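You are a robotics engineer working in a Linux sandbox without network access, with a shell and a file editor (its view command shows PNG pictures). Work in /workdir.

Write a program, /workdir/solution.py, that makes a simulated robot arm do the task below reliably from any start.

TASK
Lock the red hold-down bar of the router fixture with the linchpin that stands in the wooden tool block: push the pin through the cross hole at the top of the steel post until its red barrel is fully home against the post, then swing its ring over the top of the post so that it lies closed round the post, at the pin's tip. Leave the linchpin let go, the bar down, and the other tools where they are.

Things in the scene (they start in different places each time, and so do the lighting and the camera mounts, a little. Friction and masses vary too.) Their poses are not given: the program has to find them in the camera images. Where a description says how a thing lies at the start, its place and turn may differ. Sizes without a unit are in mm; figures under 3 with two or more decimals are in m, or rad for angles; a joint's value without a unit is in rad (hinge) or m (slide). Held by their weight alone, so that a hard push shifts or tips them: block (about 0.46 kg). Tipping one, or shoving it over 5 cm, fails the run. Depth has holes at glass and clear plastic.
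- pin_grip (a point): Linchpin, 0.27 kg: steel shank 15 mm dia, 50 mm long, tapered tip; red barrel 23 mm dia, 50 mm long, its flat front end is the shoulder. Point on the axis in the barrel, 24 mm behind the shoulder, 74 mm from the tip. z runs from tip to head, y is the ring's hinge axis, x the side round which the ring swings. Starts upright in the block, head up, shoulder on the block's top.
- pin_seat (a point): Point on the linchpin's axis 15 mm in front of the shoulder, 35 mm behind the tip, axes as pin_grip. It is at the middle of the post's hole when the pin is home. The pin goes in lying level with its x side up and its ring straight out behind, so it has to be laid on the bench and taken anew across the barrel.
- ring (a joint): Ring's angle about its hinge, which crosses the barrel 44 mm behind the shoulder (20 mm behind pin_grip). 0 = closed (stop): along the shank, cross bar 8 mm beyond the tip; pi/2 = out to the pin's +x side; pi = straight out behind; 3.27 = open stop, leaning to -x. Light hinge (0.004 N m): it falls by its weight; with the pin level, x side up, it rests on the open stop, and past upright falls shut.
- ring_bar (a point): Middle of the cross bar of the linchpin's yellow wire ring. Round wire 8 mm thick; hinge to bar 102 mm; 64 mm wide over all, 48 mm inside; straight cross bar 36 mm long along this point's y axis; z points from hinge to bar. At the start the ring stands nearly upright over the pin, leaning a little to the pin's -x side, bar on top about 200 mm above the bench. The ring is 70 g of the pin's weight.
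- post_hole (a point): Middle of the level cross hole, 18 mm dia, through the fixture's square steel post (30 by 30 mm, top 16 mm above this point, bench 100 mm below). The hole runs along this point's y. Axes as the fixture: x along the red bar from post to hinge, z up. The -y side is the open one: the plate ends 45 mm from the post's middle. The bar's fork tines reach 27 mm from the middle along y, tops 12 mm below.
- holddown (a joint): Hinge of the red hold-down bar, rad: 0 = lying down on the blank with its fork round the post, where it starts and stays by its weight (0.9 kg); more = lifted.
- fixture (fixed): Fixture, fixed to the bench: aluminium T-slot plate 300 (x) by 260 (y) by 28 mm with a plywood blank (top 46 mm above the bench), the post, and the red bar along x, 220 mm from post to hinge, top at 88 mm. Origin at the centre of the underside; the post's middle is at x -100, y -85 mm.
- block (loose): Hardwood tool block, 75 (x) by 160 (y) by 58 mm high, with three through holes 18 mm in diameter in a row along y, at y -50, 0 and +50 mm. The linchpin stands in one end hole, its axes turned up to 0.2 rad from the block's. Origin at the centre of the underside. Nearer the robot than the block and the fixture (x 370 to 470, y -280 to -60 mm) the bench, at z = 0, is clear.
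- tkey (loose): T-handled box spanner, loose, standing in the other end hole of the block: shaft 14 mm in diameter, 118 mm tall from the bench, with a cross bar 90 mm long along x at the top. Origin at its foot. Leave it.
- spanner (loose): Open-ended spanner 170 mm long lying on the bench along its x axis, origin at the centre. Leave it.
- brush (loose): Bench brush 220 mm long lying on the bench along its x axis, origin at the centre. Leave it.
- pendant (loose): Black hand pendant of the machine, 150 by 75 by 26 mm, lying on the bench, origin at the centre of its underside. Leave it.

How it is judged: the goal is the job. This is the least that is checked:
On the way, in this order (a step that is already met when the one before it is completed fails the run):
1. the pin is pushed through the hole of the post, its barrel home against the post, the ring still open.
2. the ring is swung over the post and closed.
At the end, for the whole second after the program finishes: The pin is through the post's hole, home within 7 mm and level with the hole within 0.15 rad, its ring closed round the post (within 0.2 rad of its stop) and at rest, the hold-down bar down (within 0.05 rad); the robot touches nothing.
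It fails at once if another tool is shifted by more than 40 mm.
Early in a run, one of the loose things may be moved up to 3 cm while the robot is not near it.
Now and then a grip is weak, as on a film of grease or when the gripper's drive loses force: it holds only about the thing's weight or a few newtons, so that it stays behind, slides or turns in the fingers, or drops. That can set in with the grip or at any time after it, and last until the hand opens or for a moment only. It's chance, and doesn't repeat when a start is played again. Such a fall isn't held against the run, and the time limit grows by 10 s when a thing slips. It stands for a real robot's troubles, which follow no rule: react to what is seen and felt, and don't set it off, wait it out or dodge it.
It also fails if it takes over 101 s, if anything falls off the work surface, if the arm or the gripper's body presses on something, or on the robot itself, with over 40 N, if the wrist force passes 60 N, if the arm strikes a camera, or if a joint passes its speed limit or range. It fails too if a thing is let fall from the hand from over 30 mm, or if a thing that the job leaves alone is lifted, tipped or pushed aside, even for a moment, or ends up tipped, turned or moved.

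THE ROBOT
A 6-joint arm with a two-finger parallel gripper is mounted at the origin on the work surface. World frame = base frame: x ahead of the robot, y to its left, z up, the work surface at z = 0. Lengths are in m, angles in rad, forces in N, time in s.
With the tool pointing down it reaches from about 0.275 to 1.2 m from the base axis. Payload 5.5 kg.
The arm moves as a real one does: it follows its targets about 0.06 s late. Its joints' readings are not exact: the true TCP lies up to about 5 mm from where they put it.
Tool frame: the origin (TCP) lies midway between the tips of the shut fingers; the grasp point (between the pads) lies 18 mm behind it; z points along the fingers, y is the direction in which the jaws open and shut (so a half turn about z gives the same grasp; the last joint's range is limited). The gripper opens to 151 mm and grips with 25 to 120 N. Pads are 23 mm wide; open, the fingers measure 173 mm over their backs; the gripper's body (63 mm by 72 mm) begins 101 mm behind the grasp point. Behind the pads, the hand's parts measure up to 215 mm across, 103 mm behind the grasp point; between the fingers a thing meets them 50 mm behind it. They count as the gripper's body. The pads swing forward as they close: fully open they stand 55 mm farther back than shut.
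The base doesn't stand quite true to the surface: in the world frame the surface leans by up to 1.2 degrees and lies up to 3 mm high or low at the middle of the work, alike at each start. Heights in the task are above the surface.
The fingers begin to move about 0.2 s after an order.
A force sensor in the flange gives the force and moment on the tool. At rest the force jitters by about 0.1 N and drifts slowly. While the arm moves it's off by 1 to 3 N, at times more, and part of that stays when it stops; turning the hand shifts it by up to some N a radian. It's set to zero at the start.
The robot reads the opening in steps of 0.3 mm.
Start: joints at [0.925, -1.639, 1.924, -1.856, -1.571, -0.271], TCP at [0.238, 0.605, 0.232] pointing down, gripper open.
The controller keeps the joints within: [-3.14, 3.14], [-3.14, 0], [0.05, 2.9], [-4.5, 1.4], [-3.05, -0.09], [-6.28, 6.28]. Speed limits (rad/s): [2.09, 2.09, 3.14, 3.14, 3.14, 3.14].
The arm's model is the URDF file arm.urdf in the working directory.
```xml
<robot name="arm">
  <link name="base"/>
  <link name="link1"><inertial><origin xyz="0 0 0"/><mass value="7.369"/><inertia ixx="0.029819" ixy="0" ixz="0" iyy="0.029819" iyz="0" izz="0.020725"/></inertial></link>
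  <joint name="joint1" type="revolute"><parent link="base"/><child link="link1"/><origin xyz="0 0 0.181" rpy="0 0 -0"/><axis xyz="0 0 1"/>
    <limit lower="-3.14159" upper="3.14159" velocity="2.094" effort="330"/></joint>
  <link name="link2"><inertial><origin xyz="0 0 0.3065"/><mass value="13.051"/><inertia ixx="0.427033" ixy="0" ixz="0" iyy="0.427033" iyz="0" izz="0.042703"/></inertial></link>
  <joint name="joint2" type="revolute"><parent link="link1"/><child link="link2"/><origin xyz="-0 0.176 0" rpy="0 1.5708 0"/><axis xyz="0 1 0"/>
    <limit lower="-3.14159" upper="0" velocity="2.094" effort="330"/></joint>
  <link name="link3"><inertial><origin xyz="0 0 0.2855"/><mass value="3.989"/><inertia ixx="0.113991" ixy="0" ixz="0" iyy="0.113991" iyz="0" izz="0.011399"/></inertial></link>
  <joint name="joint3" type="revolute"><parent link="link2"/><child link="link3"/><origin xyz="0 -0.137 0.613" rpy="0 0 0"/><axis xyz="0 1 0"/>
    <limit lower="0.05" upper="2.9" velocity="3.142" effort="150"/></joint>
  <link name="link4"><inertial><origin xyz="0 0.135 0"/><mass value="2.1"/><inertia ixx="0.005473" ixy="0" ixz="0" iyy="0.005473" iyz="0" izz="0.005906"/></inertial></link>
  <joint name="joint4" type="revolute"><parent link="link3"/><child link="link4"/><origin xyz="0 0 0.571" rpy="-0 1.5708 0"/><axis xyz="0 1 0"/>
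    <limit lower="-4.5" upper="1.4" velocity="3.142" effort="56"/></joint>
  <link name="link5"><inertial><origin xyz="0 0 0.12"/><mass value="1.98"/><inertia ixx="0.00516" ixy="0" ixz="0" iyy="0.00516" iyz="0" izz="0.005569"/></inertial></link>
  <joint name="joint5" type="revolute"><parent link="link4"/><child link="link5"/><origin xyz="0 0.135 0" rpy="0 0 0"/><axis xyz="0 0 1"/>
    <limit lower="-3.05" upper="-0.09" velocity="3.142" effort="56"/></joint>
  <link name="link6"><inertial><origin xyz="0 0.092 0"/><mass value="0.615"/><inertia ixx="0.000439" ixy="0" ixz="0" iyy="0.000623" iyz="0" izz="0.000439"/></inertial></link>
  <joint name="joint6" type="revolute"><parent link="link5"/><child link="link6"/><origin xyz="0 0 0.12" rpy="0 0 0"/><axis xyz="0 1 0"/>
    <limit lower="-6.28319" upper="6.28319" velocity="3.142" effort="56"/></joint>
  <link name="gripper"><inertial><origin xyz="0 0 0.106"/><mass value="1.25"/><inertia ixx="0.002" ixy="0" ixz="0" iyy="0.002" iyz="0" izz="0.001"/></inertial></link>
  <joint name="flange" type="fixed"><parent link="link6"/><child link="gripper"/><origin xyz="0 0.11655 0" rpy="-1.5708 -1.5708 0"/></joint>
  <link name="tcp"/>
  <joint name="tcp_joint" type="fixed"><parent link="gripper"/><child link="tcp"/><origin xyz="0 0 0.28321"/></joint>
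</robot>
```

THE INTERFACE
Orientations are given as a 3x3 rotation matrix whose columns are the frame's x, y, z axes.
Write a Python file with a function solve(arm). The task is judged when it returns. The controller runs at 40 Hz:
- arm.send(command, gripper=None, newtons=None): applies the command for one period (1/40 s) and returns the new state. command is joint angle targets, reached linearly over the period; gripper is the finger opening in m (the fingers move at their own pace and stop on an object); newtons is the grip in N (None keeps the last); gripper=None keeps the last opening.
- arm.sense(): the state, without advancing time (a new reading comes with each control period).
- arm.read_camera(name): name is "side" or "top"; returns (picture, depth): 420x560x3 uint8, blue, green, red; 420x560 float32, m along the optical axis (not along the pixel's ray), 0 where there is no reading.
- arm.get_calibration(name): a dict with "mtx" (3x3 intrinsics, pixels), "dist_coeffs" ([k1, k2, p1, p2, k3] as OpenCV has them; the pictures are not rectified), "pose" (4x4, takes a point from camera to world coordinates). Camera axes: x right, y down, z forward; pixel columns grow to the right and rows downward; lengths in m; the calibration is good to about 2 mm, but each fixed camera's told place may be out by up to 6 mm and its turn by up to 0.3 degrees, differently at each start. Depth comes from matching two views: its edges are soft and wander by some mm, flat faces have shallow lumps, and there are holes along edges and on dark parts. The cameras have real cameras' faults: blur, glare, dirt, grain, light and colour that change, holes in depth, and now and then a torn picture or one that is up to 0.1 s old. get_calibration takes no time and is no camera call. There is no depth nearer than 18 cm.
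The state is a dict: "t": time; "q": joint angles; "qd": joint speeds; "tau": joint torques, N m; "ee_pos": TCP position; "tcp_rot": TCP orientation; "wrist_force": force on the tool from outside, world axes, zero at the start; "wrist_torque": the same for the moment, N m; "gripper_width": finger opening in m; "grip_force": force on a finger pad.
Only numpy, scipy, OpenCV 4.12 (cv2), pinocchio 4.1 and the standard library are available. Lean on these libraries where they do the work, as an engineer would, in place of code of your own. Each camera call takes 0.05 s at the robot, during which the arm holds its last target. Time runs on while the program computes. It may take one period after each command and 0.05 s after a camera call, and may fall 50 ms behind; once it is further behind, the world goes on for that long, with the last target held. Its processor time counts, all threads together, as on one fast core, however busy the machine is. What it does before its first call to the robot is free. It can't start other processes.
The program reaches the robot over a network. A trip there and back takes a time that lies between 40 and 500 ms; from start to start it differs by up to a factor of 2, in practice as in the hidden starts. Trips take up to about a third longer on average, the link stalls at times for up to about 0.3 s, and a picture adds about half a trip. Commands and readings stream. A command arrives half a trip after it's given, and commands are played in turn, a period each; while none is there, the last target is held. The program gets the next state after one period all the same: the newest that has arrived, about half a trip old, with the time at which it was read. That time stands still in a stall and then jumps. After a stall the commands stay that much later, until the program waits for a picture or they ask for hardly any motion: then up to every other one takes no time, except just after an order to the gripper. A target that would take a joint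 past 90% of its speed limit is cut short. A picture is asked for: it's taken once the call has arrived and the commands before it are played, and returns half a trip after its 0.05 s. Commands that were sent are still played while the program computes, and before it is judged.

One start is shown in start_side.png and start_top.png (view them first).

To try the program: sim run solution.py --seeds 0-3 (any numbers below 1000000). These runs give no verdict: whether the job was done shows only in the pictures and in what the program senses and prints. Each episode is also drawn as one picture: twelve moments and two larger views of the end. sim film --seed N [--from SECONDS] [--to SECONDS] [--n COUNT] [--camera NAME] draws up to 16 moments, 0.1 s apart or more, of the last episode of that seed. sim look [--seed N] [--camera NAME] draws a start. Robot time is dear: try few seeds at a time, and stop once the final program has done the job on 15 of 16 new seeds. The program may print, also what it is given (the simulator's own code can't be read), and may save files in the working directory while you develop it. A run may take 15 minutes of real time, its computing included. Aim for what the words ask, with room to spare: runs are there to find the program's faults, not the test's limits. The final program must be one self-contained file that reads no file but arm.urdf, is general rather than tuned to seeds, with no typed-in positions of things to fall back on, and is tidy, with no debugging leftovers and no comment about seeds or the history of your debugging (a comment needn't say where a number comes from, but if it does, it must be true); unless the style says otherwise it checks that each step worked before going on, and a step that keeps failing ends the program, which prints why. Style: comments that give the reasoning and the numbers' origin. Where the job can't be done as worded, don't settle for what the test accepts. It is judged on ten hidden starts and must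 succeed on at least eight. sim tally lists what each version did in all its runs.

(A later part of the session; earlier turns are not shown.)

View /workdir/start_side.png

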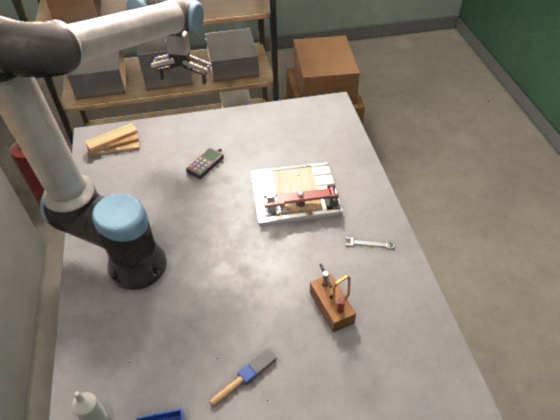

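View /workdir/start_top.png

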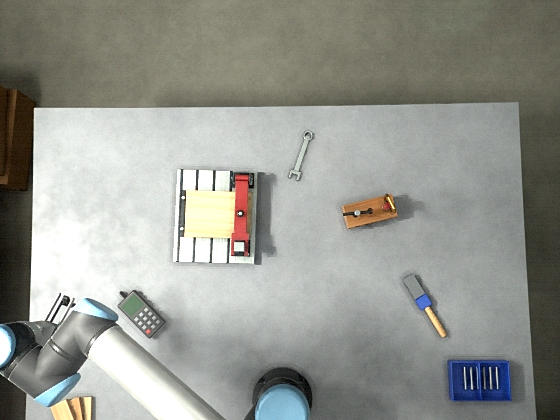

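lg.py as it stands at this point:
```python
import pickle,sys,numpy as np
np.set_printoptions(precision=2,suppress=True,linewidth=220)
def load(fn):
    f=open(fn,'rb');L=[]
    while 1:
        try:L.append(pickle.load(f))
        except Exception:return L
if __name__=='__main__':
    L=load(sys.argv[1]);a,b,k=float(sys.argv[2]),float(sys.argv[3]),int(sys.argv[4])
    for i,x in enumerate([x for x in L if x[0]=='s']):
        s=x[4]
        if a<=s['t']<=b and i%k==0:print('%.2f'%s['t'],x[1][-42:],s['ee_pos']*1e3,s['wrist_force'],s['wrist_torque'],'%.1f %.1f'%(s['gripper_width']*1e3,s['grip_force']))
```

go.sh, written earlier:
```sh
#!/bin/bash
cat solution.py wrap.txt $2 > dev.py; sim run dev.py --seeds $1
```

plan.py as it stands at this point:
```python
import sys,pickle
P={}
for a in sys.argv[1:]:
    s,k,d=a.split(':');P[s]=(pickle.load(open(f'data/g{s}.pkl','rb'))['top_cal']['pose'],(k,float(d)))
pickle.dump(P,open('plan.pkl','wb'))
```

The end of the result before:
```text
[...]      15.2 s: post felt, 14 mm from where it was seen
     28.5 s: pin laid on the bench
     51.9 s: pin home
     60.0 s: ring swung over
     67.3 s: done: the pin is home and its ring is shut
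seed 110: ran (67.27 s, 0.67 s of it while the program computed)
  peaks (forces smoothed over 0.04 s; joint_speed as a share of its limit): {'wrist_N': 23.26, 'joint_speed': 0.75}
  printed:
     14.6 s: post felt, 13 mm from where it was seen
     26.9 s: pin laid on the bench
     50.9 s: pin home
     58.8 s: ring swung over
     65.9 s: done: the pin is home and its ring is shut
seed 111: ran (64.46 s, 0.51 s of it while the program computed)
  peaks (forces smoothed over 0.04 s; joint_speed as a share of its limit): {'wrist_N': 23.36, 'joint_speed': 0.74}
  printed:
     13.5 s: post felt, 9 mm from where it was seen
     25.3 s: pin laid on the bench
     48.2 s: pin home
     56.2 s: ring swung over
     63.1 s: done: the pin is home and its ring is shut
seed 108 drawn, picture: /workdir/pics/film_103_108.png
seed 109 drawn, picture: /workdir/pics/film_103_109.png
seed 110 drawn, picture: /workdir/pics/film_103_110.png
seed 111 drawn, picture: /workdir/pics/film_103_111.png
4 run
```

```bash
cd /workdir && ./go.sh 105,106 | tee o.txt; cat grab.py
```

View /workdir/pics/film_99_105.png

View /workdir/pics/film_99_106.png

```text
seed 105: ran (10.27 s, 0.07 s of it while the program computed)
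  peaks (forces smoothed over 0.04 s; joint_speed as a share of its limit): {'wrist_N': 2.59, 'joint_speed': 0.58}
  printed:
    LOG data/r_5106979709.pkl
    Stopped: the post is not where it was seen
seed 106: ran (35.97 s, 2.88 s of it while the program computed)
  peaks (forces smoothed over 0.04 s; joint_speed as a share of its limit): {'wrist_N': 26.49, 'joint_speed': 0.68}
  printed:
    LOG data/r_5106980448.pkl
     14.1 s: post felt, 5 mm from where it was seen
     21.6 s: the jaws closed to 0 mm, not 64; looking again
     26.3 s: the pin is not to be seen; looking again
     29.1 s: the pin is not to be seen; looking again
     31.8 s: the pin is not to be seen; looking again
    Stopped: five steps have failed, the last because the pin is not to be seen
seed 105 drawn, picture: /workdir/pics/film_105_105.png
seed 106 drawn, picture: /workdir/pics/film_105_106.png
2 run
import pickle, time
def solve(arm):
    d={'s':arm.sense()}
    for c in ('top','side'):
        d[c+'_cal']=arm.get_calibration(c); d[c]=[arm.read_camera(c) for i in range(3)]
    fn='data/t_%d.pkl'%time.time_ns()
    pickle.dump(d,open(fn,'wb')); print(fn)
```

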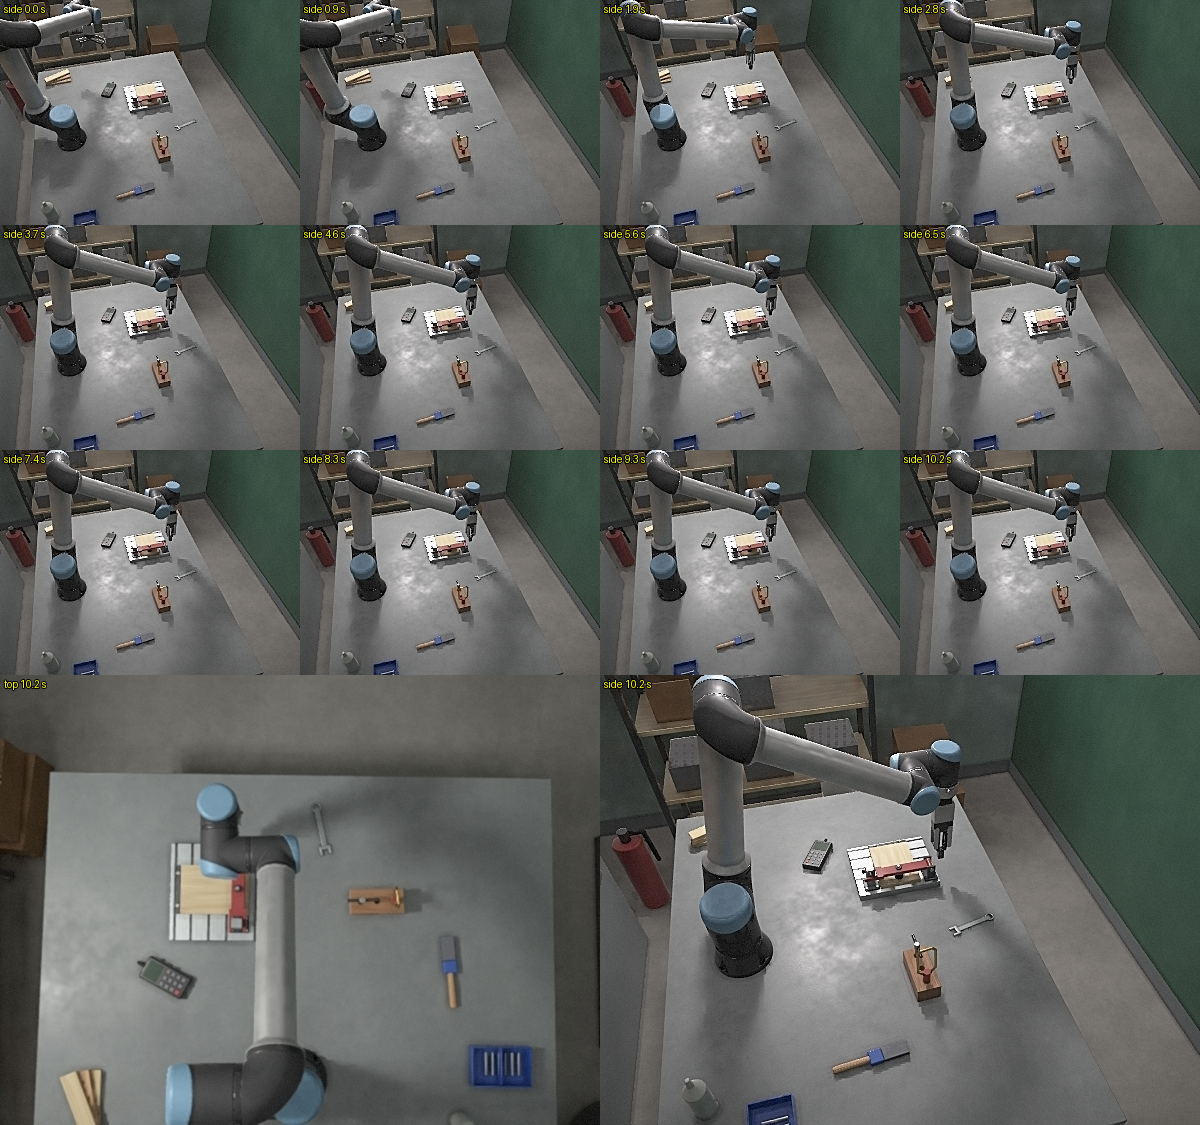

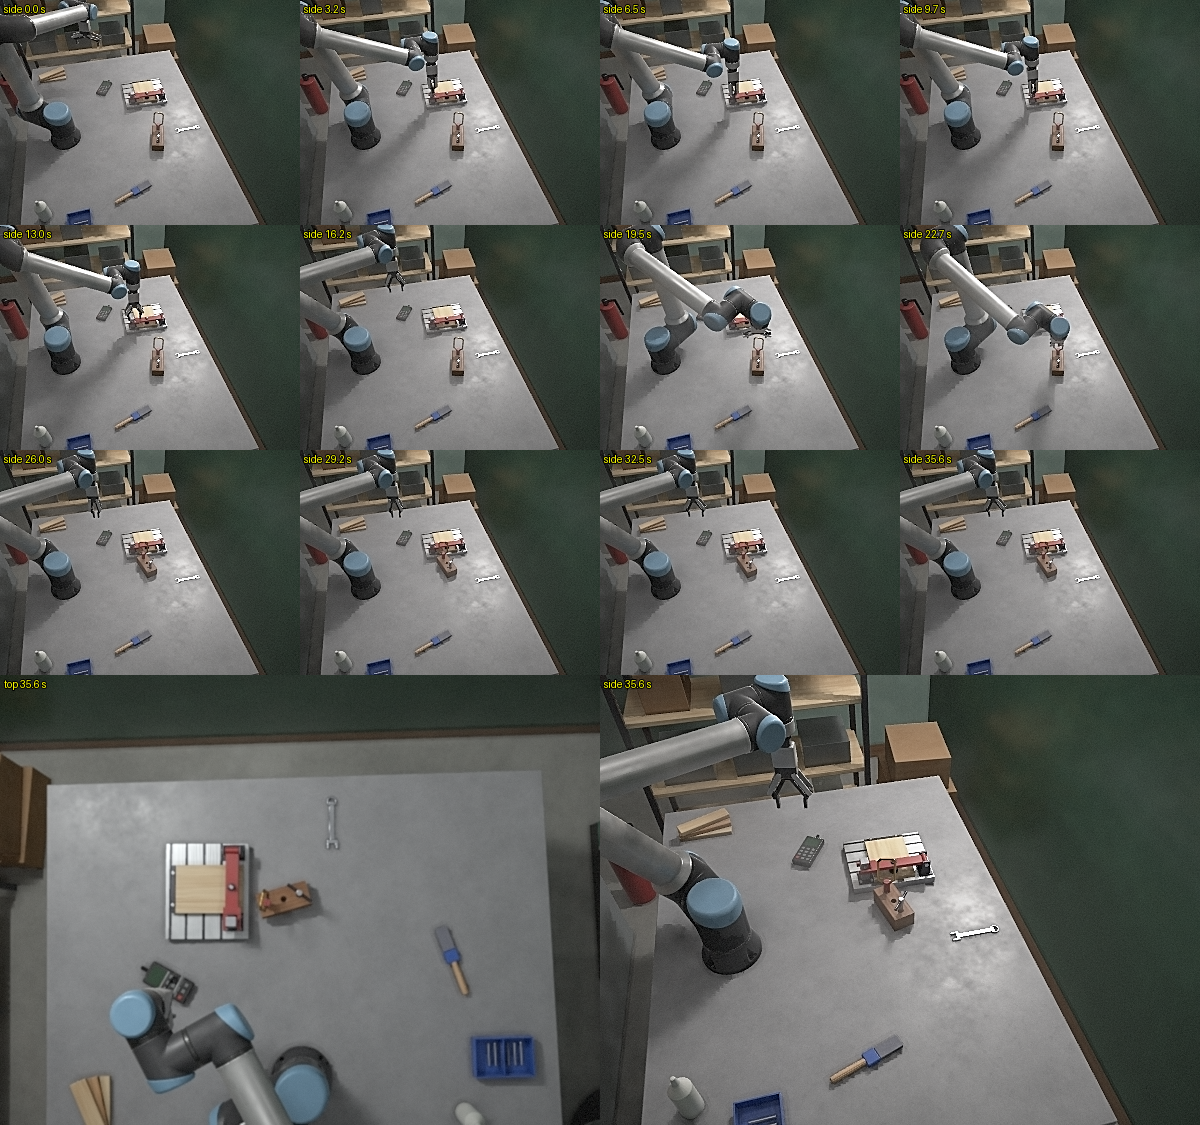

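```bash
cd /workdir && cat > rp.py <<'E'
import pickle,numpy as np,cv2,solution as S
from lg import load
np.set_printoptions(precision=3,suppress=True,linewidth=200)
class A:
    def __init__(s,fn):
        L=load('data/r_%s.pkl'%fn);s.cal={v[1]:v[2] for v in L if v[0]=='cal'};s.im={c:[v for v in L if v[0]=='im' and v[1]==c] for c in('top','side')};s.s=[v for v in L if v[0]=='s'][0][4]
    def sense(s):return s.s
    def get_calibration(s,n):return s.cal[n]
    def read_camera(s,n):
        v=s.im[n].pop(0);return v[3],(v[4].astype('f4') if v[4] is not None else None)
E
cat > t1.py <<'E'
from rp import *
a=A('5106979709');j=S.Job(a);im=list(a.im['top']);j.survey();print(j.post)
a.im['top']=im;v=j.top.look()
g=S.bench_grid(np.arange(.4,.8,.001),np.arange(.05,.3,.001),S.BAR_TOP)[::-1,::-1].copy()
z1=np.hstack([(j.top.sample(v.image,g)*128).clip(0,255).astype('u1'),cv2.cvtColor((j.top.sample(v.red,g)*500).astype('u1'),8)])
a=A('5106980448');j=S.Job(a);j.survey();print(j.post)
v=j.top.look();v.ignore_red(j.post.to_bench(S.RED_BAR,.088));sv=j.side.look();p,q,of=S.find_standing(v,sv);print(p,q,of)
ol=np.vstack([S.RING_HALF*[-1,1],S.RING_HALF[::-1]])@np.array([S.heading(p.yaw+np.pi/2),S.backward(p.yaw,p.ring)])+p.hinge
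zz=[]
for vv,off,h in((v,0,25),(sv,of,40)):
    c=vv.camera.project(p.on_ring(.04)+off)[0].astype(int)-h;f=125/h;row=[]
    for k,img in enumerate([(vv.image*128),vv.image*128,cv2.cvtColor(vv.wire*800+40,8),cv2.cvtColor(vv.red*500,8)]):
        z=cv2.resize(img[c[1]:c[1]+2*h,c[0]:c[0]+2*h].clip(0,255).astype('u1'),(250,250),interpolation=cv2.INTER_CUBIC)
        if k==1:cv2.polylines(z,[((vv.camera.project(ol+off)-c+.5)*f-.5).round().astype('i4')],False,(255,0,0))
        row.append(z)
    zz.append(np.hstack(row))
cv2.imwrite('z.png',np.vstack([np.hstack([z1,z1*0])[:,:1000]]+zz))
E
python3 t1.py; python3 lg.py data/r_5106980448.pkl 19 24 6
```

View /workdir/z.png

```text
Post(hole=array([0.731, 0.195, 0.1  ]), yaw=np.float64(-1.5515445908808156))
Post(hole=array([0.487, 0.196, 0.1  ]), yaw=np.float64(1.538440138021281))
Pin(hinge=array([ 0.573, -0.137,  0.102]), yaw=np.float64(-1.7402296952310559), rise=1.5707963267948966, ring=np.float64(1.4923547829564396)) 0.5791027228199461 [0.015 0.008 0.01 ]
19.02 advance/draw_and_lay/move/follow/step [557.91 -86.81 268.52] [-0.48 -2.97  2.61] [-1.66  0.18 -0.05] 94.0 0.0
19.10 advance/draw_and_lay/move/follow/step [ 561.39 -107.15  267.82] [-0.3  -2.22  2.12] [-1.72  0.21 -0.05] 94.0 0.0
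19.32 advance/draw_and_lay/move/follow/step [ 565.23 -132.89  266.77] [-1.13 -1.08  1.55] [-1.68  0.26 -0.02] 94.0 0.0
19.47 advance/draw_and_lay/move/follow/step [ 566.08 -138.48  266.88] [-0.53 -0.88  2.05] [-1.65  0.28 -0.02] 94.0 0.0
19.61 advance/draw_and_lay/move/follow/step [ 567.09 -146.15  266.5 ] [-1.45 -1.79  1.01] [-1.74  0.28 -0.03] 94.0 0.0
19.76 advance/draw_and_lay/move/follow/step [ 567.35 -147.37  265.97] [-1.38 -1.92  2.79] [-1.58  0.28 -0.03] 94.0 0.0
19.92 advance/draw_and_lay/move/follow/step [ 568.17 -144.15  252.74] [-1.23 -1.26  4.66] [-1.51  0.26 -0.02] 94.0 0.0
20.06 advance/draw_and_lay/move/follow/step [ 569.39 -136.25  222.08] [-2.28 -1.13  4.02] [-1.6   0.29 -0.02] 94.0 0.0
20.21 advance/draw_and_lay/move/follow/step [ 570.6  -126.16  183.76] [-1.09 -0.31  0.26] [-1.68  0.29  0.01] 94.0 0.0
20.37 solve/run/advance/draw_and_lay/settle [ 571.33 -119.32  158.1 ] [-0.32 -1.08  0.08] [-1.72  0.29 -0.01] 94.0 0.0
20.52 solve/run/advance/draw_and_lay/grip [ 571.7  -118.32  153.61] [-1.33 -0.97  2.31] [-1.63  0.28 -0.02] 94.0 0.0
20.67 solve/run/advance/draw_and_lay/grip [ 571.91 -118.55  153.88] [-1.16 -1.16  2.25] [-1.64  0.28 -0.02] 94.0 0.0
20.81 solve/run/advance/draw_and_lay/grip [ 571.91 -118.56  153.89] [-1.02 -1.3   2.32] [-1.63  0.28 -0.02] 94.0 0.0
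20.97 solve/run/advance/draw_and_lay/grip [ 571.91 -118.56  153.89] [-1.02 -1.06  2.02] [-1.63  0.27 -0.02] 73.1 0.0
21.12 solve/run/advance/draw_and_lay/grip [ 571.91 -118.56  153.9 ] [-1.04 -0.92  1.75] [-1.63  0.28 -0.02] 49.0 0.0
21.26 solve/run/advance/draw_and_lay/grip [ 571.91 -118.57  153.91] [-1.01 -1.11  1.91] [-1.63  0.28 -0.01] 26.4 0.0
21.42 solve/run/advance/draw_and_lay/grip [ 571.91 -118.56  153.9 ] [-1.02 -1.32  1.94] [-1.63  0.28 -0.02] 1.4 0.0
21.57 solve/run/advance/draw_and_lay/grip [ 571.9  -118.55  153.89] [-0.93 -1.03  1.87] [-1.63  0.28 -0.01] 0.0 0.0
21.72 main/solve/solve/run/open_to [ 571.9  -118.56  153.89] [-0.92 -1.11  1.92] [-1.63  0.29 -0.01] 0.0 0.0
21.87 main/solve/solve/run/open_to [ 571.9  -118.56  153.89] [-1.08 -1.13  1.84] [-1.62  0.29 -0.01] 0.0 0.0
22.02 main/solve/solve/run/open_to [ 571.91 -118.55  153.89] [-1.16 -0.98  2.11] [-1.64  0.3  -0.01] 13.1 0.0
22.17 advance/look_from_above/move/follow/step [ 571.91 -118.56  153.9 ] [-0.96 -1.17  1.98] [-1.63  0.28 -0.02] 20.0 0.0
22.32 advance/look_from_above/move/follow/step [ 571.68 -118.32  155.89] [-1.49 -0.87 -0.27] [-1.81  0.34 -0.02] 20.0 0.0
22.47 advance/look_from_above/move/follow/step [ 572.19 -118.65  166.08] [-1.41 -1.36  2.93] [-1.53  0.25 -0.04] 20.0 0.0
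22.62 advance/look_from_above/move/follow/step [ 571.71 -117.22  166.57] [-1.26 -1.8   1.38] [-1.74  0.29 -0.04] 20.0 0.0
22.76 advance/look_from_above/move/follow/step [ 570.24 -109.64  168.58] [-0.29 -3.51  2.71] [-1.83  0.24 -0.04] 20.0 0.0
22.91 advance/look_from_above/move/follow/step [566.26 -90.03 173.9 ] [-1.43 -6.26 -1.26] [-2.89  0.1  -0.3 ] 20.0 1.2
23.06 advance/look_from_above/move/follow/step [558.32 -55.79 182.67] [ 0.39 -6.43 -3.73] [-3.24  0.3  -0.21] 20.0 1.8
23.21 advance/look_from_above/move/follow/step [544.65  -5.26 194.99] [ 0.54 -3.99 -2.36] [-2.61  0.14 -0.17] 20.0 1.5
23.37 advance/look_from_above/move/follow/step [519.94  63.77 210.49] [ 0.5  -2.86  0.95] [-2.1  -0.03 -0.18] 20.0 1.0
23.52 advance/look_from_above/move/follow/step [483.54 137.81 226.67] [ 0.35 -2.21  0.95] [-0.77 -0.07 -0.07] 20.0 0.0
23.67 advance/look_from_above/move/follow/step [434.41 208.58 242.38] [ 1.22 -0.65  2.14] [-0.33 -0.   -0.03] 20.0 0.0
23.81 advance/look_from_above/move/follow/step [383.09 261.98 255.87] [ 0.05 -0.21  0.54] [-0.05  0.12 -0.  ] 20.0 0.0
23.96 advance/look_from_above/move/follow/step [334.02 299.66 267.63] [-1.15  1.24  0.97] [0.08 0.22 0.  ] 20.0 0.0
```

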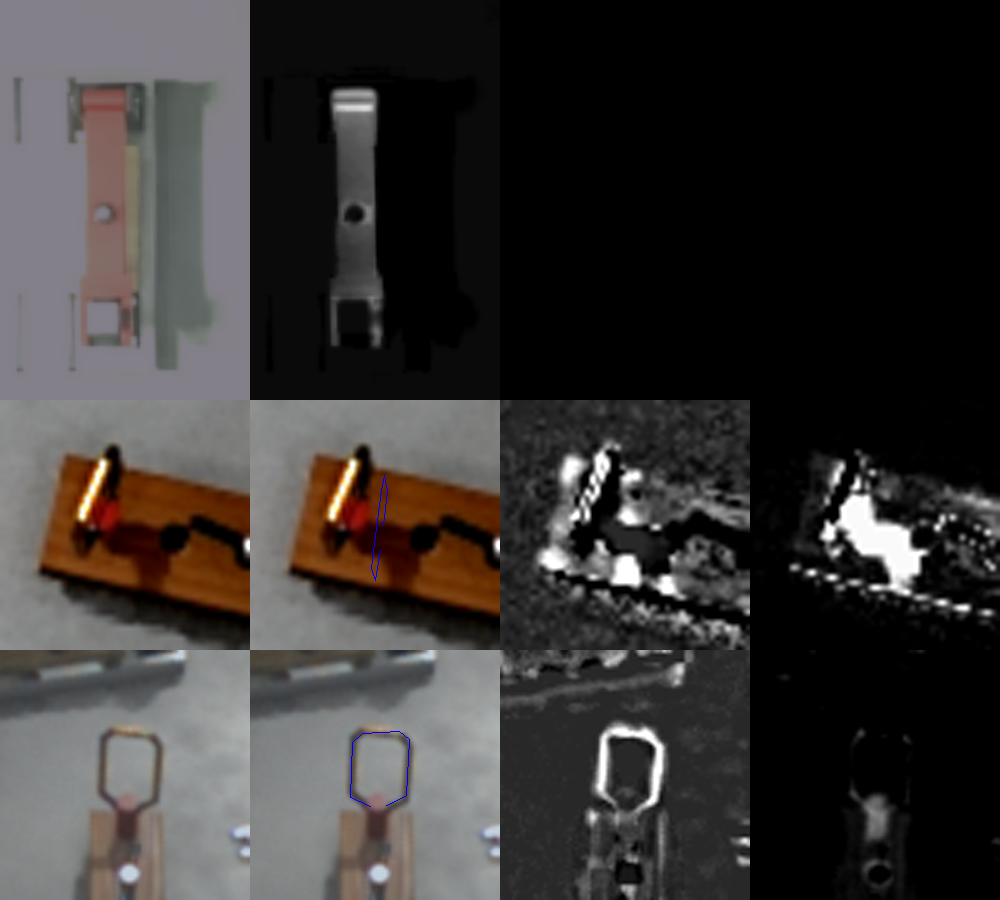

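```bash
cd /workdir && cat > ex.py <<'E'
from lg import load
import glob,numpy as np,pickle,cv2
def st(im):
    g=im[110:380,120:480].reshape(-1,3);return '%d/%d/%d'%(np.percentile(g.min(1),1),np.median(g),np.percentile(g.max(1),99.5))
for f in sorted(glob.glob('data/r_*.pkl'))[-32:]:
    L=[v for v in load(f) if v[0]=='im']
    for c in('top','side'):
        o='';last=-9
        for v in L:
            if v[1]==c:
                o+=(' |%.0fs '%v[2] if v[2]>last+.9 else ' ')+st(v[3]);last=v[2]
        if c=='top' or f[7:10]=='510':print(f[7:-4],c,o[:330])
for c in('top','side'):
  print(c,[' '.join(st(x[0]) for x in pickle.load(open(f'data/g{i}.pkl','rb'))[c][::2]) for i in range(40)])
L=[v[3] for v in load('data/r_5106980448.pkl') if v[0]=='im' and v[1]=='top'];M=[v[3] for v in load('data/r_5106979709.pkl') if v[0]=='im' and v[1]=='top']
cv2.imwrite('z.png',np.vstack([np.hstack([L[0],L[3]]),np.hstack([L[6],M[0]])]))
E
python3 ex.py
```

View /workdir/z.png

```text
2799934682 top  |0s 43/232/255 42/232/255 40/229/255 |15s 35/233/255 35/234/255 34/233/255 |29s 34/234/255 34/234/255 34/234/255 |60s 34/234/255 32/234/255 32/234/255
3053084044 top  |0s 23/139/255 23/141/255 23/140/255 |15s 14/140/255 14/140/255 14/140/255 |29s 14/140/255 14/140/255 14/140/255 |68s 14/140/255 12/140/255 14/140/255
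3053102599 top  |0s 43/216/255 43/216/255 44/217/255 |14s 28/217/255 27/217/255 27/217/255 |26s 27/218/255 27/218/255 27/218/255
3053126718 top  |0s 47/181/255 47/181/255 47/181/255 |15s 27/180/255 27/182/255 27/182/255 |29s 27/181/255 27/181/255 27/182/255 |45s 27/181/255 27/182/255 27/182/255
3053205260 top  |0s 22/147/255 16/149/255 22/160/255 |14s 7/148/255 11/159/255 15/157/255 |27s 15/152/255 4/149/255 6/153/255 |40s 6/151/255 15/160/255 16/157/255 |74s 6/155/255 8/157/255 15/152/255
3292657984 top  |0s 35/208/255 38/204/255 34/200/255 |15s 24/209/255 24/204/255 23/208/255 |28s 22/201/255 23/208/255 24/205/255 |48s 24/202/255 22/205/255 26/209/255 |53s 22/201/255 24/210/255 24/204/255 |59s 23/201/255 23/208/255 26/205/255 |65s 24/202/255 22/206/255 23/209/255 |71s 26/209/255 23/201/255 22/206/255 |77s 26/209/255 20/202/255
3292670231 top  |0s 47/181/255 47/181/255 47/181/255 |15s 28/181/255 28/182/255 27/182/255 |29s 27/181/255 27/182/255 27/182/255 |47s 28/181/255 27/181/255 27/182/255 |56s 28/182/255 27/181/255 27/181/255 |94s 27/182/255 27/182/255 27/182/255
3292676489 top  |0s 44/190/255 46/190/255 46/190/255 |15s 27/189/255 27/189/255 27/189/255 |31s 27/190/255 27/190/255 26/189/255 |52s 26/189/255 26/189/255 26/189/255
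3528596015 top  |0s 35/208/255 38/204/255 34/200/255 |15s 26/204/255 23/208/255 24/205/255 |27s 27/209/255 23/202/255 22/206/255 |47s 23/201/255 23/208/255 24/205/255 |55s 22/202/255 23/208/255 24/204/255 |90s 24/208/255 24/204/255 20/204/255
3528629390 top  |0s 64/250/255 65/252/255 65/252/255 |15s 43/252/255 40/252/255 40/252/255 |28s 40/252/255 39/252/255 40/253/255 |62s 40/252/255 40/252/255 40/252/255 |98s 42/252/255 39/252/255 40/252/255
3528636402 top  |0s 44/190/255 46/190/255 46/190/255 |16s 26/189/255 27/189/255 27/190/255 |29s 27/189/255 26/189/255 27/189/255 |50s 26/189/255 26/189/255 26/189/255 |65s 27/189/255 27/189/255 27/189/255 |78s 26/189/255 26/189/255 26/189/255 |92s 26/189/255 26/189/255 27/189/255
3701342026 top  |0s 44/190/255 46/190/255 46/190/255 |16s 27/189/255 27/189/255 27/190/255 |29s 27/190/255 27/189/255 27/189/255 |50s 26/189/255 26/189/255 26/189/255 |66s 26/189/255 26/189/255 27/189/255 |100s 26/189/255 27/189/255 27/189/255
3701344891 top  |0s 64/250/255 65/252/255 65/252/255 |15s 42/252/255 40/252/255 40/252/255 |28s 40/252/255 40/253/255 39/252/255 |38s 40/252/255 40/252/255 40/252/255 |52s 42/252/255 40/253/255 40/252/255 |60s 42/252/255 40/252/255 42/252/255 |96s 42/253/255 40/252/255 40/252/255
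3701427441 top  |0s 35/208/255 38/204/255 34/200/255 |15s 26/204/255 23/208/255 24/205/255 |27s 26/209/255 22/202/255 23/208/255 |65s 22/202/255 24/209/255 23/202/255
3702129172 top  |0s 16/119/255 16/119/255 16/119/255 |14s 10/117/255 10/117/255 10/117/255
3877498033 top  |0s 44/190/255 46/190/255 46/190/255 |16s 26/189/255 27/189/255 27/190/255 |29s 26/189/255 26/189/255 27/189/255 |50s 26/189/255 24/189/255 24/189/255 |66s 27/189/255 26/189/255 27/189/255 |98s 28/189/255 26/189/255 26/189/255
3877519925 top  |0s 64/250/255 65/252/255 65/252/255 |15s 43/252/255 40/252/255 40/252/255 |28s 40/252/255 40/252/255 40/252/255 |50s 42/252/255 40/252/255 40/252/255 |59s 42/252/255 40/252/255 40/252/255 |68s 42/252/255 40/252/255 40/252/255 |76s 43/252/255 40/252/255 40/252/255 |86s 42/253/255 40/252/255 40/252/255 |94s 42/252/255 40/252/255
3877578151 top  |0s 16/119/255 16/119/255 16/119/255 |14s 10/117/255 10/119/255 10/117/255
3877713535 top  |0s 43/216/255 43/216/255 44/217/255 |14s 28/217/255 27/217/255 27/218/255 |26s 27/218/255 27/218/255 27/218/255 |46s 27/218/255 27/218/255 27/217/255 |64s 27/217/255 27/217/255 27/217/255 |84s 27/218/255 26/217/255 27/218/255
4205609442 top  |0s 35/208/255 38/204/255 34/200/255 |15s 26/204/255 23/208/255 24/205/255 |28s 26/205/255 20/202/255 24/210/255 |51s 26/204/255 23/202/255 22/206/255 |76s 24/204/255 20/204/255 24/208/255
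4205610137 top  |0s 43/216/255 43/216/255 44/217/255 |14s 28/217/255 27/217/255 27/218/255 |26s 27/217/255 27/217/255 27/217/255
4205613640 top  |0s 64/250/255 65/252/255 65/252/255 |15s 43/252/255 40/252/255 40/252/255 |28s 40/252/255 40/252/255 40/252/255 |51s 42/252/255 40/252/255 40/252/255 |75s 40/252/255 40/252/255 39/252/255
4205623768 top  |0s 16/119/255 16/119/255 16/119/255 |14s 10/117/255 10/119/255 10/117/255 |23s 10/119/255 10/119/255 10/119/255 |36s 10/117/255 10/117/255 10/117/255 |75s 10/117/255 10/117/255 10/119/255
4504995166 top  |0s 43/216/255 43/216/255 44/217/255 |14s 28/217/255 27/217/255 27/218/255 |27s 27/217/255 27/218/255 26/217/255 |68s 27/217/255 27/217/255 27/217/255
4505048908 top  |0s 23/139/255 22/145/255 22/141/255 |15s 6/143/255 3/139/255 8/141/255 |28s 2/140/255 6/140/255 6/144/255 |42s 3/139/255 7/143/255 4/143/255 |77s 7/140/255 4/143/255 6/140/255
4505084267 top  |0s 28/168/255 28/168/255 30/166/255 |16s 18/166/255 16/166/255 18/166/255 |29s 18/166/255 18/166/255 18/166/255 |68s 16/166/255 16/166/255 16/168/255
4658834243 top  |0s 44/189/255 46/188/255 44/188/255 |16s 28/186/255 28/188/255 28/188/255 |28s 28/186/255 28/188/255 28/186/255 |66s 30/188/255 28/188/255 28/188/255
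4658834369 top  |0s 46/205/255 46/205/255 46/205/255 |14s 30/205/255 30/206/255 28/205/255 |25s 28/205/255 28/205/255 28/206/255 |67s 28/205/255 28/206/255 28/205/255
4729003288 top  |0s 46/205/255 46/205/255 46/205/255 |14s 31/205/255 28/205/255 30/205/255 |26s 30/206/255 30/208/255 28/206/255 |65s 28/206/255 28/206/255 28/208/255
4876334535 top  |0s 27/165/255 27/165/255 27/165/255 |15s 23/165/255 22/164/255 22/166/255 |22s 22/166/255 22/166/255 22/166/255 |36s 22/165/255 22/165/255 22/165/255 |75s 22/165/255 22/165/255 22/165/255
5106979709 top  |0s 69/234/255 69/234/255 69/236/255
5106979709 side  |1s 53/150/255
5106980448 top  |0s 0/56/210 0/56/209 0/56/208 |16s 0/56/209 0/56/208 0/56/208 |25s 0/56/206 0/55/205 0/56/206 |27s 0/55/205 0/56/206 0/56/206 |30s 0/56/206 0/56/206 0/56/208 |33s 0/56/206 0/56/206 0/56/208
5106980448 side  |1s 33/136/244 |17s 33/138/246 34/138/247 34/137/245 |25s 32/140/248 33/139/247 33/138/244 |28s 34/137/244 33/138/245 33/136/244 |31s 33/141/249 33/140/248 33/141/249 |34s 32/141/249 32/140/248 33/139/247
top ['59/220/255 59/218/255', '27/127/255 27/127/255', '4/120/255 6/121/255', '26/212/255 26/210/255', '16/157/255 16/157/255', '39/184/255 38/184/255', '5/147/238 2/145/232', '46/205/255 46/205/255', '0/63/141 0/64/145', '89/255/255 88/255/255', '43/232/255 40/229/255', '124/255/255 123/255/255', '43/216/255 44/217/255', '23/139/255 23/140/255', '22/147/255 22/160/255', '47/181/255 47/181/255', '44/190/255 46/190/255', '35/208/255 34/200/255', '64/250/255 65/252/255', '16/119/255 16/119/255', '38/172/255 18/165/255', '14/159/255 14/160/255', '48/174/255 38/168/255', '19/151/255 20/151/255', '0/92/255 0/92/255', '28/168/255 30/166/255', '23/162/255 23/162/255', '36/185/255 38/185/255', '10/85/228 8/85/224', '18/152/255 18/152/255', '23/139/255 22/141/255', '50/185/255 50/186/255', '0/69/246 0/69/240', '22/140/255 20/140/255', '13/162/255 14/164/255', '26/145/255 23/149/255', '44/189/255 44/188/255', '85/255/255 83/255/255', '11/135/255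 11/135/255', '27/180/255 27/180/255']
side ['27/122/254 28/123/254', '33/142/245 33/141/246', '31/115/255 31/116/255', '19/102/255 20/101/255', '11/98/255 11/99/255', '32/168/255 32/168/255', '9/72/142 11/78/146', '43/150/255 44/149/255', '33/134/255 33/134/255', '29/111/250 29/111/250', '45/104/255 43/105/255', '29/141/255 38/131/255', '19/109/193 20/109/190', '15/102/255 15/102/255', '29/123/238 28/123/239', '17/108/208 17/108/207', '19/131/234 20/131/234', '27/115/233 27/115/232', '50/155/255 49/155/255', '20/113/255 20/113/255', '19/101/255 19/101/255', '17/101/253 18/101/253', '25/109/226 25/110/228', '23/126/255 21/124/255', '27/95/255 27/95/255', '20/110/220 19/115/224', '36/174/255 36/174/255', '31/124/255 31/125/255', '33/107/238 33/107/240', '53/117/255 49/120/255', '24/112/231 24/112/231', '80/191/255 80/191/255', '16/132/255 17/132/255', '43/98/217 38/101/244', '25/106/222 25/106/222', '27/119/255 26/118/255', '14/104/255 13/103/255', '30/117/248 31/119/248', '32/114/252 32/113/251', '33/96/255 34/96/255']
```

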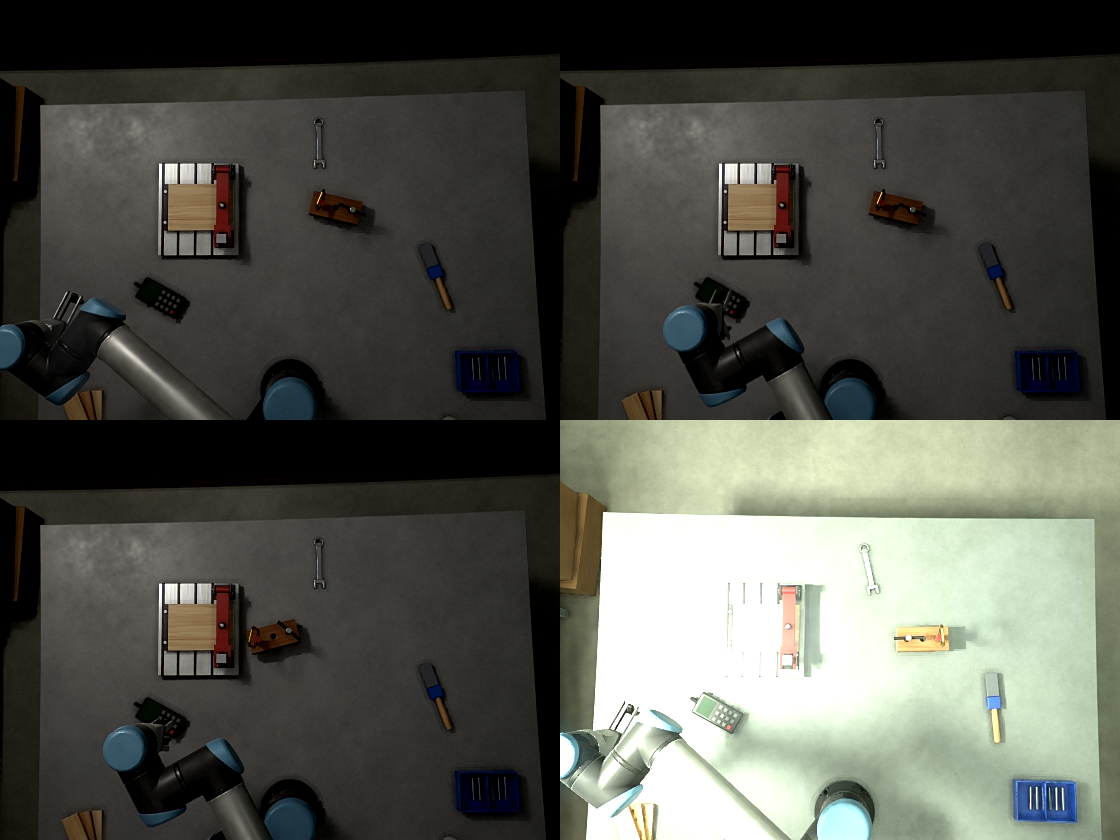

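```bash
cd /workdir && sim run grab.py --seeds 40-79,105,106 > o.txt; python3 - <<'E'
import re,os
t=open('o.txt').read()
for s,f in re.findall(r'seed (\d+): ran.*?(data/t_\d+\.pkl)',t,re.S):os.rename(f,f'data/g{s}.pkl')
E
ls data/g*.pkl | wc -l
cat > ds.py <<'E'
import pickle,numpy as np,cv2,solution as S
np.set_printoptions(precision=3,suppress=True,linewidth=200,legacy='1.25')
IDS=list(range(80))+[105,106]
class A:
    def __init__(s,i,aug=None):
        s.d=pickle.load(open(f'data/g{i}.pkl','rb'));s.i=0;s.aug=aug
    def sense(s):return s.d['s']
    def get_calibration(s,n):return s.d[n+'_cal']
    def read_camera(s,n):
        s.i+=1;im,d=s.d[n][s.i%3]
        if s.aug and n=='top':
            m=np.median(im[110:380,120:480]);lo=np.percentile(im[110:380,120:480].min(2),1)
            im=(s.aug[0]+(im.astype('f4')-lo)*(s.aug[1]-s.aug[0])/(m-lo)).clip(0,255).round().astype('u1')
        return im,d
E
cat > t2.py <<'E'
from ds import *
for i in IDS:
    a=A(i);j=S.Job(a)
    try:j.survey()
    except S.GiveUp as e:print(i,e);continue
    v=j.top.look();sv=j.side.look();H=[]
    for vv in(v,sv):
        rows,cols=np.mgrid[0:420:2,0:560:2].reshape(2,-1);d=vv.depth[rows,cols];P=vv.camera.pos+vv.camera.rays(np.c_[cols,rows])*d[:,None]
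        l=(P-j.post.hole)@np.array([S.heading(j.post.yaw-np.pi/2),S.heading(j.post.yaw)]).T
        for sg in(1,-1):
            k=(d>0)&(abs(l[:,0]-.1)<.12)&(sg*l[:,1]>.06)&(sg*l[:,1]<.19);H+=[k.sum(),np.median(P[k,2])*1e3 if k.any() else -99]
    v.ignore_red(j.post.to_bench(S.RED_BAR,.088));p,q,of=S.find_standing(v,sv)
    print(i,int(np.median(a.d['top'][0][0][110:380,120:480])),j.post.hole[:2],'%.2f'%j.post.yaw,np.round(H).astype(int),p.hinge[:2],'%.2f %.2f q%.2f'%(p.yaw,S.UPRIGHT-p.ring,q),(of*1e3).round())
E
python3 t2.py
```

```text
82
0 220 [0.488 0.228] 1.24 [735  33 720  -6 294  41 370   0] [ 0.601 -0.089] -1.59 0.08 q0.71 [-9.  1. -1.]
1 127 [0.416 0.135] 1.89 [744  34 709  -6 332  41 537   5] [ 0.46  -0.298] -1.61 0.10 q0.77 [ 4. -8. -7.]
2 120 [0.48  0.152] 1.29 [734  40 723   7 307  48 449   5] [ 0.632 -0.175] -2.10 0.11 q0.68 [-6.  6.  4.]
3 212 [0.411 0.111] 1.63 [732  45 709   2 308  36 415  -4] [ 0.511 -0.19 ] -1.86 0.13 q0.80 [1. 0. 0.]
4 157 [0.435 0.19 ] 1.27 [730  41 714  -3 253  46 466   5] [ 0.509 -0.269] -1.87 0.13 q0.74 [0. 2. 1.]
5 184 [0.492 0.077] 1.42 [714  27 685 -14 339  52 490  12] [ 0.566 -0.294] -2.09 0.10 q0.77 [-0.  5.  4.]
6 147 [0.483 0.112] 1.49 [722  38 708  -4 273  41 442   0] [ 0.617 -0.2  ] -1.55 0.08 q0.74 [2. 6. 6.]
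7 205 [0.376 0.235] 1.38 [747  33 731  -4 226  43 441  -2] [ 0.474 -0.21 ] -1.38 0.15 q0.73 [-5.  5.  3.]
8 63 [0.469 0.027] 1.78 [747  51 710  10 360  46 542   4] [ 0.579 -0.321] -1.73 0.12 q0.76 [-4. -2. -2.]
9 255 [0.459 0.191] 1.76 [682  43 702  -5 281  47 335   1] [ 0.501 -0.072] -1.42 0.11 q0.61 [-12.   4.   1.]
10 232 [0.452 0.035] 1.33 [726  44 710   5 352  51 584  12] [ 0.547 -0.415] -1.33 0.15 q0.77 [-3. 10.  8.]
11 255 [0.429 0.061] 1.25 [500  43 721   8 325  49 551  10] [ 0.529 -0.373] -1.73 0.08 q0.62 [8. 8. 9.]
12 216 [0.358 0.28 ] 1.34 [766  37 712  -7 249  39 459  -3] [ 0.452 -0.209] -1.88 0.12 q0.72 [-9.  0. -2.]
13 139 [0.474 0.053] 1.41 [734  52 716  13 282  49 553   6] [ 0.509 -0.386] -1.86 0.10 q0.71 [-14.   5.   1.]
14 147 [0.462 0.159] 1.83 [750  41 717   1 286  38 441  -5] [ 0.527 -0.226] -1.57 0.14 q0.78 [-0. -3. -3.]
15 181 [0.427 0.138] 1.26 [737  43 714   0 299  29 500  -7] [ 0.527 -0.368] -1.55 0.13 q0.76 [-4.  3.  1.]
16 190 [0.376 0.217] 1.46 [725  34 702 -10 256  48 442   4] [ 0.492 -0.239] -1.18 0.08 q0.72 [4. 4. 4.]
17 208 [0.443 0.141] 1.48 [746  37 720  -6 311  44 511   5] [ 0.508 -0.273] -1.42 0.10 q0.76 [ 6. -3. -2.]
18 250 [0.401 0.137] 1.28 [686  47 719   1 251  44 517   4] [ 0.55  -0.328] -1.39 0.14 q0.75 [-3.  6.  5.]
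19 119 [0.468 0.265] 1.26 [739  48 710   7 273  43 446   2] [ 0.575 -0.206] -1.56 0.08 q0.76 [-2. -1. -1.]
20 172 [0.425 0.106] 1.60 [749  54 712  15 299  38 466  -3] [ 0.502 -0.244] -1.23 0.08 q0.82 [1. 3. 4.]
21 159 [0.505 0.172] 1.28 [759  47 724   8 285  41 446   2] [ 0.622 -0.163] -1.83 0.08 q0.69 [-12.  -5.  -7.]
22 174 [ 0.484 -0.022] 1.68 [754  49 738   9 388  50 565   8] [ 0.583 -0.382] -1.49 0.07 q0.79 [-4.  5.  4.]
23 151 [0.413 0.145] 1.30 [740  43 689   3 315  49 476   8] [ 0.506 -0.293] -1.84 0.12 q0.77 [-10.   4.   2.]
24 92 [0.413 0.185] 1.58 [754  43 713   4 304  39 470  -3] [ 0.535 -0.125] -1.90 0.08 q0.71 [  5. -11.  -9.]
25 168 [0.404 0.093] 1.48 [729  36 705  -5 324  49 448   8] [ 0.48  -0.221] -1.17 0.14 q0.75 [8. 4. 6.]
26 162 [0.432 0.11 ] 1.72 [729  50 701  12 305  46 473   0] [ 0.513 -0.274] -1.91 0.14 q0.77 [8. 0. 2.]
27 185 [0.397 0.188] 1.45 [746  44 716   7 289  45 417   2] [ 0.5   -0.215] -1.96 0.10 q0.82 [-11.   6.   3.]
28 85 [0.458 0.094] 1.25 [718  51 710  14 327  44 524   4] [ 0.545 -0.403] -1.07 0.13 q0.72 [-2.  1.  0.]
29 152 [0.394 0.236] 1.41 [753  50 732  11 257  43 440  -2] [ 0.499 -0.231] -1.62 0.08 q0.80 [-2.  3.  2.]
30 139 [0.444 0.04 ] 1.64 [754  38 728  -5 360  44 467  -5] [ 0.579 -0.248] -1.84 0.12 q0.68 [2. 1. 1.]
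31 185 [0.434 0.198] 1.55 [738  39 712   1 209  44 454   5] [ 0.498 -0.223] -1.60 0.08 q0.72 [-19.   0.  -3.]
32 69 [0.413 0.169] 1.45 [748  45 701   5 280  53 399   7] [ 0.537 -0.143] -1.41 0.09 q0.76 [ 4. -1.  0.]
33 140 [0.434 0.142] 1.40 [757  55 737  15 317  43 476   2] [ 0.549 -0.316] -1.70 0.09 q0.70 [-4.  3.  2.]
34 162 [0.431 0.094] 1.69 [739  45 710   8 316  41 439  -4] [ 0.525 -0.231] -1.17 0.08 q0.81 [-2.  6.  5.]
35 145 [ 0.486 -0.011] 1.89 [759  52 730  14 356  42 509   0] [ 0.514 -0.34 ] -1.34 0.13 q0.75 [-8.  0. -2.]
36 189 [0.429 0.082] 1.51 [757  41 725   3 319  46 512   9] [ 0.573 -0.342] -1.27 0.14 q0.73 [-2.  9.  8.]
37 255 [0.412 0.192] 1.72 [750  40 724   0 233  27 375 -13] [ 0.487 -0.129] -1.90 0.10 q0.71 [-8.  1. -1.]
38 135 [0.418 0.099] 1.67 [737  38 715  -3 333  56 513  14] [ 0.526 -0.327] -1.71 0.10 q0.74 [-5.  7.  6.]
39 180 [0.483 0.184] 1.44 [735  49 710  10 283  42 375  -3] [ 0.603 -0.131] -1.80 0.10 q0.66 [-3. -1. -2.]
40 212 [0.442 0.09 ] 1.27 [735  36 719  -8 323  57 488  13] [ 0.559 -0.252] -1.88 0.13 q0.77 [16.  5.  8.]
41 176 [0.509 0.166] 1.80 [725  36 712  -6 278  45 507   3] [ 0.578 -0.266] -1.33 0.09 q0.70 [ 4. -4. -2.]
42 104 [0.502 0.082] 1.71 [757  46 717   5 317  52 381  11] [ 0.526 -0.197] -1.17 0.09 q0.71 [-1.  8.  7.]
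43 141 [0.518 0.072] 1.82 [763  49 732  11 332  40 432   0] [ 0.591 -0.212] -1.64 0.13 q0.74 [10. -5. -2.]
44 188 [0.505 0.016] 1.91 [740  34 702  -7 368  41 431   4] [ 0.572 -0.239] -1.73 0.13 q0.75 [-5. -4. -5.]
45 172 [ 0.502 -0.027] 1.80 [744  36 717  -4 354  47 548   4] [ 0.574 -0.418] -1.36 0.16 q0.76 [-15.  12.   8.]
46 54 [ 0.48  -0.008] 1.66 [729  39 714   1 352  47 491   2] [ 0.553 -0.324] -1.31 0.12 q0.73 [-6.  9.  7.]
47 63 [0.387 0.2  ] 1.29 [746  43 693   0 300  41 512   2] [ 0.523 -0.282] -1.15 0.13 q0.65 [-6. -0. -2.]
48 214 [0.462 0.183] 1.71 [754  39 728   2 269  50 369   6] [ 0.555 -0.104] -1.78 0.10 q0.67 [-10.   8.   5.]
49 128 [0.424 0.174] 1.65 [746  46 721   4 262  55 475   8] [ 0.544 -0.275] -1.12 0.10 q0.77 [4. 4. 5.]
50 58 [0.466 0.124] 1.91 [749  46 737   3 307  39 458  -4] [ 0.493 -0.284] -1.59 0.14 q0.66 [2. 4. 4.]
51 115 [0.483 0.065] 1.38 [732  45 721   6 293  41 528   1] [ 0.589 -0.385] -1.26 0.13 q0.76 [-8.  1. -1.]
52 141 [0.479 0.117] 1.23 [697  29 703 -10 306  40 534  -4] [ 0.57  -0.319] -1.95 0.09 q0.70 [6. 8. 8.]
53 212 [ 0.492 -0.005] 1.88 [750  40 722   2 352  50 478   7] [ 0.55  -0.307] -1.49 0.14 q0.73 [0. 5. 5.]
54 255 [0.437 0.187] 1.63 [741  60 708  25 257  45 444   7] [ 0.498 -0.229] 1.39 0.09 q0.60 [-2. 15. 13.]
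55 133 [0.442 0.225] 1.38 [692  39 702  -4 262  43 382   0] [ 0.506 -0.13 ] -1.14 0.10 q0.76 [9. 3. 4.]
56 255 [0.462 0.129] 1.73 [695  43 708   3 273  49 380   5] [ 0.53  -0.162] -1.70 0.10 q0.56 [-1.  5.  4.]
57 89 [0.506 0.048] 1.46 [724  29 707 -10 306  46 475   4] [ 0.58  -0.308] -1.39 0.11 q0.70 [-3.  2.  1.]
58 173 [0.461 0.258] 1.37 [738  41 713   1 255  49 423   2] [ 0.621 -0.127] -2.00 0.07 q0.67 [-8.  2.  0.]
59 the red bar is not to be seen
60 55 [ 0.461 -0.024] 1.92 [737  43 709   6 366  46 511   0] [ 0.573 -0.381] -1.37 0.12 q0.62 [-16.   8.   4.]
61 59 [0.455 0.128] 1.72 [715  56 707  16 300  39 473  -3] [ 0.55  -0.267] -1.15 0.15 q0.59 [-1. -0. -1.]
62 180 [0.402 0.241] 1.42 [737  41 716   6 273  42 471  -3] [ 0.524 -0.186] -1.45 0.08 q0.76 [ 5. -1.  0.]
63 182 [0.419 0.235] 1.57 [763  48 737  11 251  51 395   4] [ 0.498 -0.142] -1.76 0.07 q0.76 [ 5. 12. 12.]
64 178 [0.456 0.122] 1.45 [718  43 735   1 292  51 510  11] [ 0.558 -0.342] -1.45 0.15 q0.77 [-9.  1. -1.]
65 72 [0.469 0.123] 1.38 [730  46 728   7 334  40 529  -2] [ 0.649 -0.219] -2.16 0.08 q0.62 [-14.  -2.  -4.]
66 64 [0.525 0.038] 1.67 [729  39 670  -2 306  39 471  -3] [ 0.584 -0.27 ] -1.61 0.10 q0.65 [9. 5. 6.]
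67 64 [0.444 0.02 ] 1.44 [739  47 717   6 339  53 552  13] [ 0.565 -0.297] -1.87 0.10 q0.71 [-7. -1. -3.]
68 56 [0.462 0.123] 1.67 [738  43 733   2 321  40 428   3] [ 0.572 -0.203] -1.44 0.13 q0.68 [-8.  3.  1.]
69 72 [0.506 0.095] 1.74 [723  35 699  -3 299  49 478   8] [ 0.569 -0.294] -1.58 0.13 q0.58 [4. 7. 7.]
70 160 [0.528 0.005] 1.90 [741  51 710  13 401  51 529   8] [ 0.628 -0.314] -2.04 0.07 q0.80 [6. 4. 5.]
71 121 [0.405 0.171] 1.67 [710  31 680 -11 273  41 407   2] [ 0.495 -0.169] -1.85 0.13 q0.73 [ 2. -3. -2.]
72 173 [0.499 0.116] 1.30 [744  43 717   1 303  45 479   4] [ 0.62  -0.214] -1.95 0.08 q0.64 [-5.  2.  1.]
73 165 [0.428 0.054] 1.92 [733  45 704   3 347  48 483   9] [ 0.482 -0.258] -2.02 0.10 q0.80 [-7.  5.  3.]
74 177 [0.476 0.168] 1.69 [762  48 731   9 288  47 443   4] [ 0.546 -0.242] -1.15 0.15 q0.76 [17.  7. 10.]
75 79 [0.479 0.014] 1.71 [718  32 703  -5 374  48 481   8] [ 0.583 -0.258] -1.06 0.13 q0.70 [10.  2.  4.]
76 the red bar is not to be seen
77 202 [0.497 0.172] 1.46 [722  41 692  -3 294  46 484   4] [ 0.552 -0.271] -1.87 0.08 q0.74 [-12.   3.   0.]
78 244 [0.444 0.143] 1.81 [734  42 720  -2 295  38 402  -5] [ 0.517 -0.184] -1.82 0.08 q0.73 [-11.   5.   2.]
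79 165 [0.431 0.158] 1.25 [744  52 742  13 331  45 428   8] [ 0.497 -0.191] -1.64 0.13 q0.80 [ 8. -5. -3.]
105 234 [0.731 0.195] -1.55 [725   8 575  46 493   8 229  49] [ 0.558 -0.281] -1.42 0.09 q0.65 [-10.  -5.  -6.]
106 56 [0.487 0.196] 1.54 [717  55 705  10 279  40 353  -1] [ 0.573 -0.137] -1.74 0.08 q0.58 [15.  8. 10.]
```

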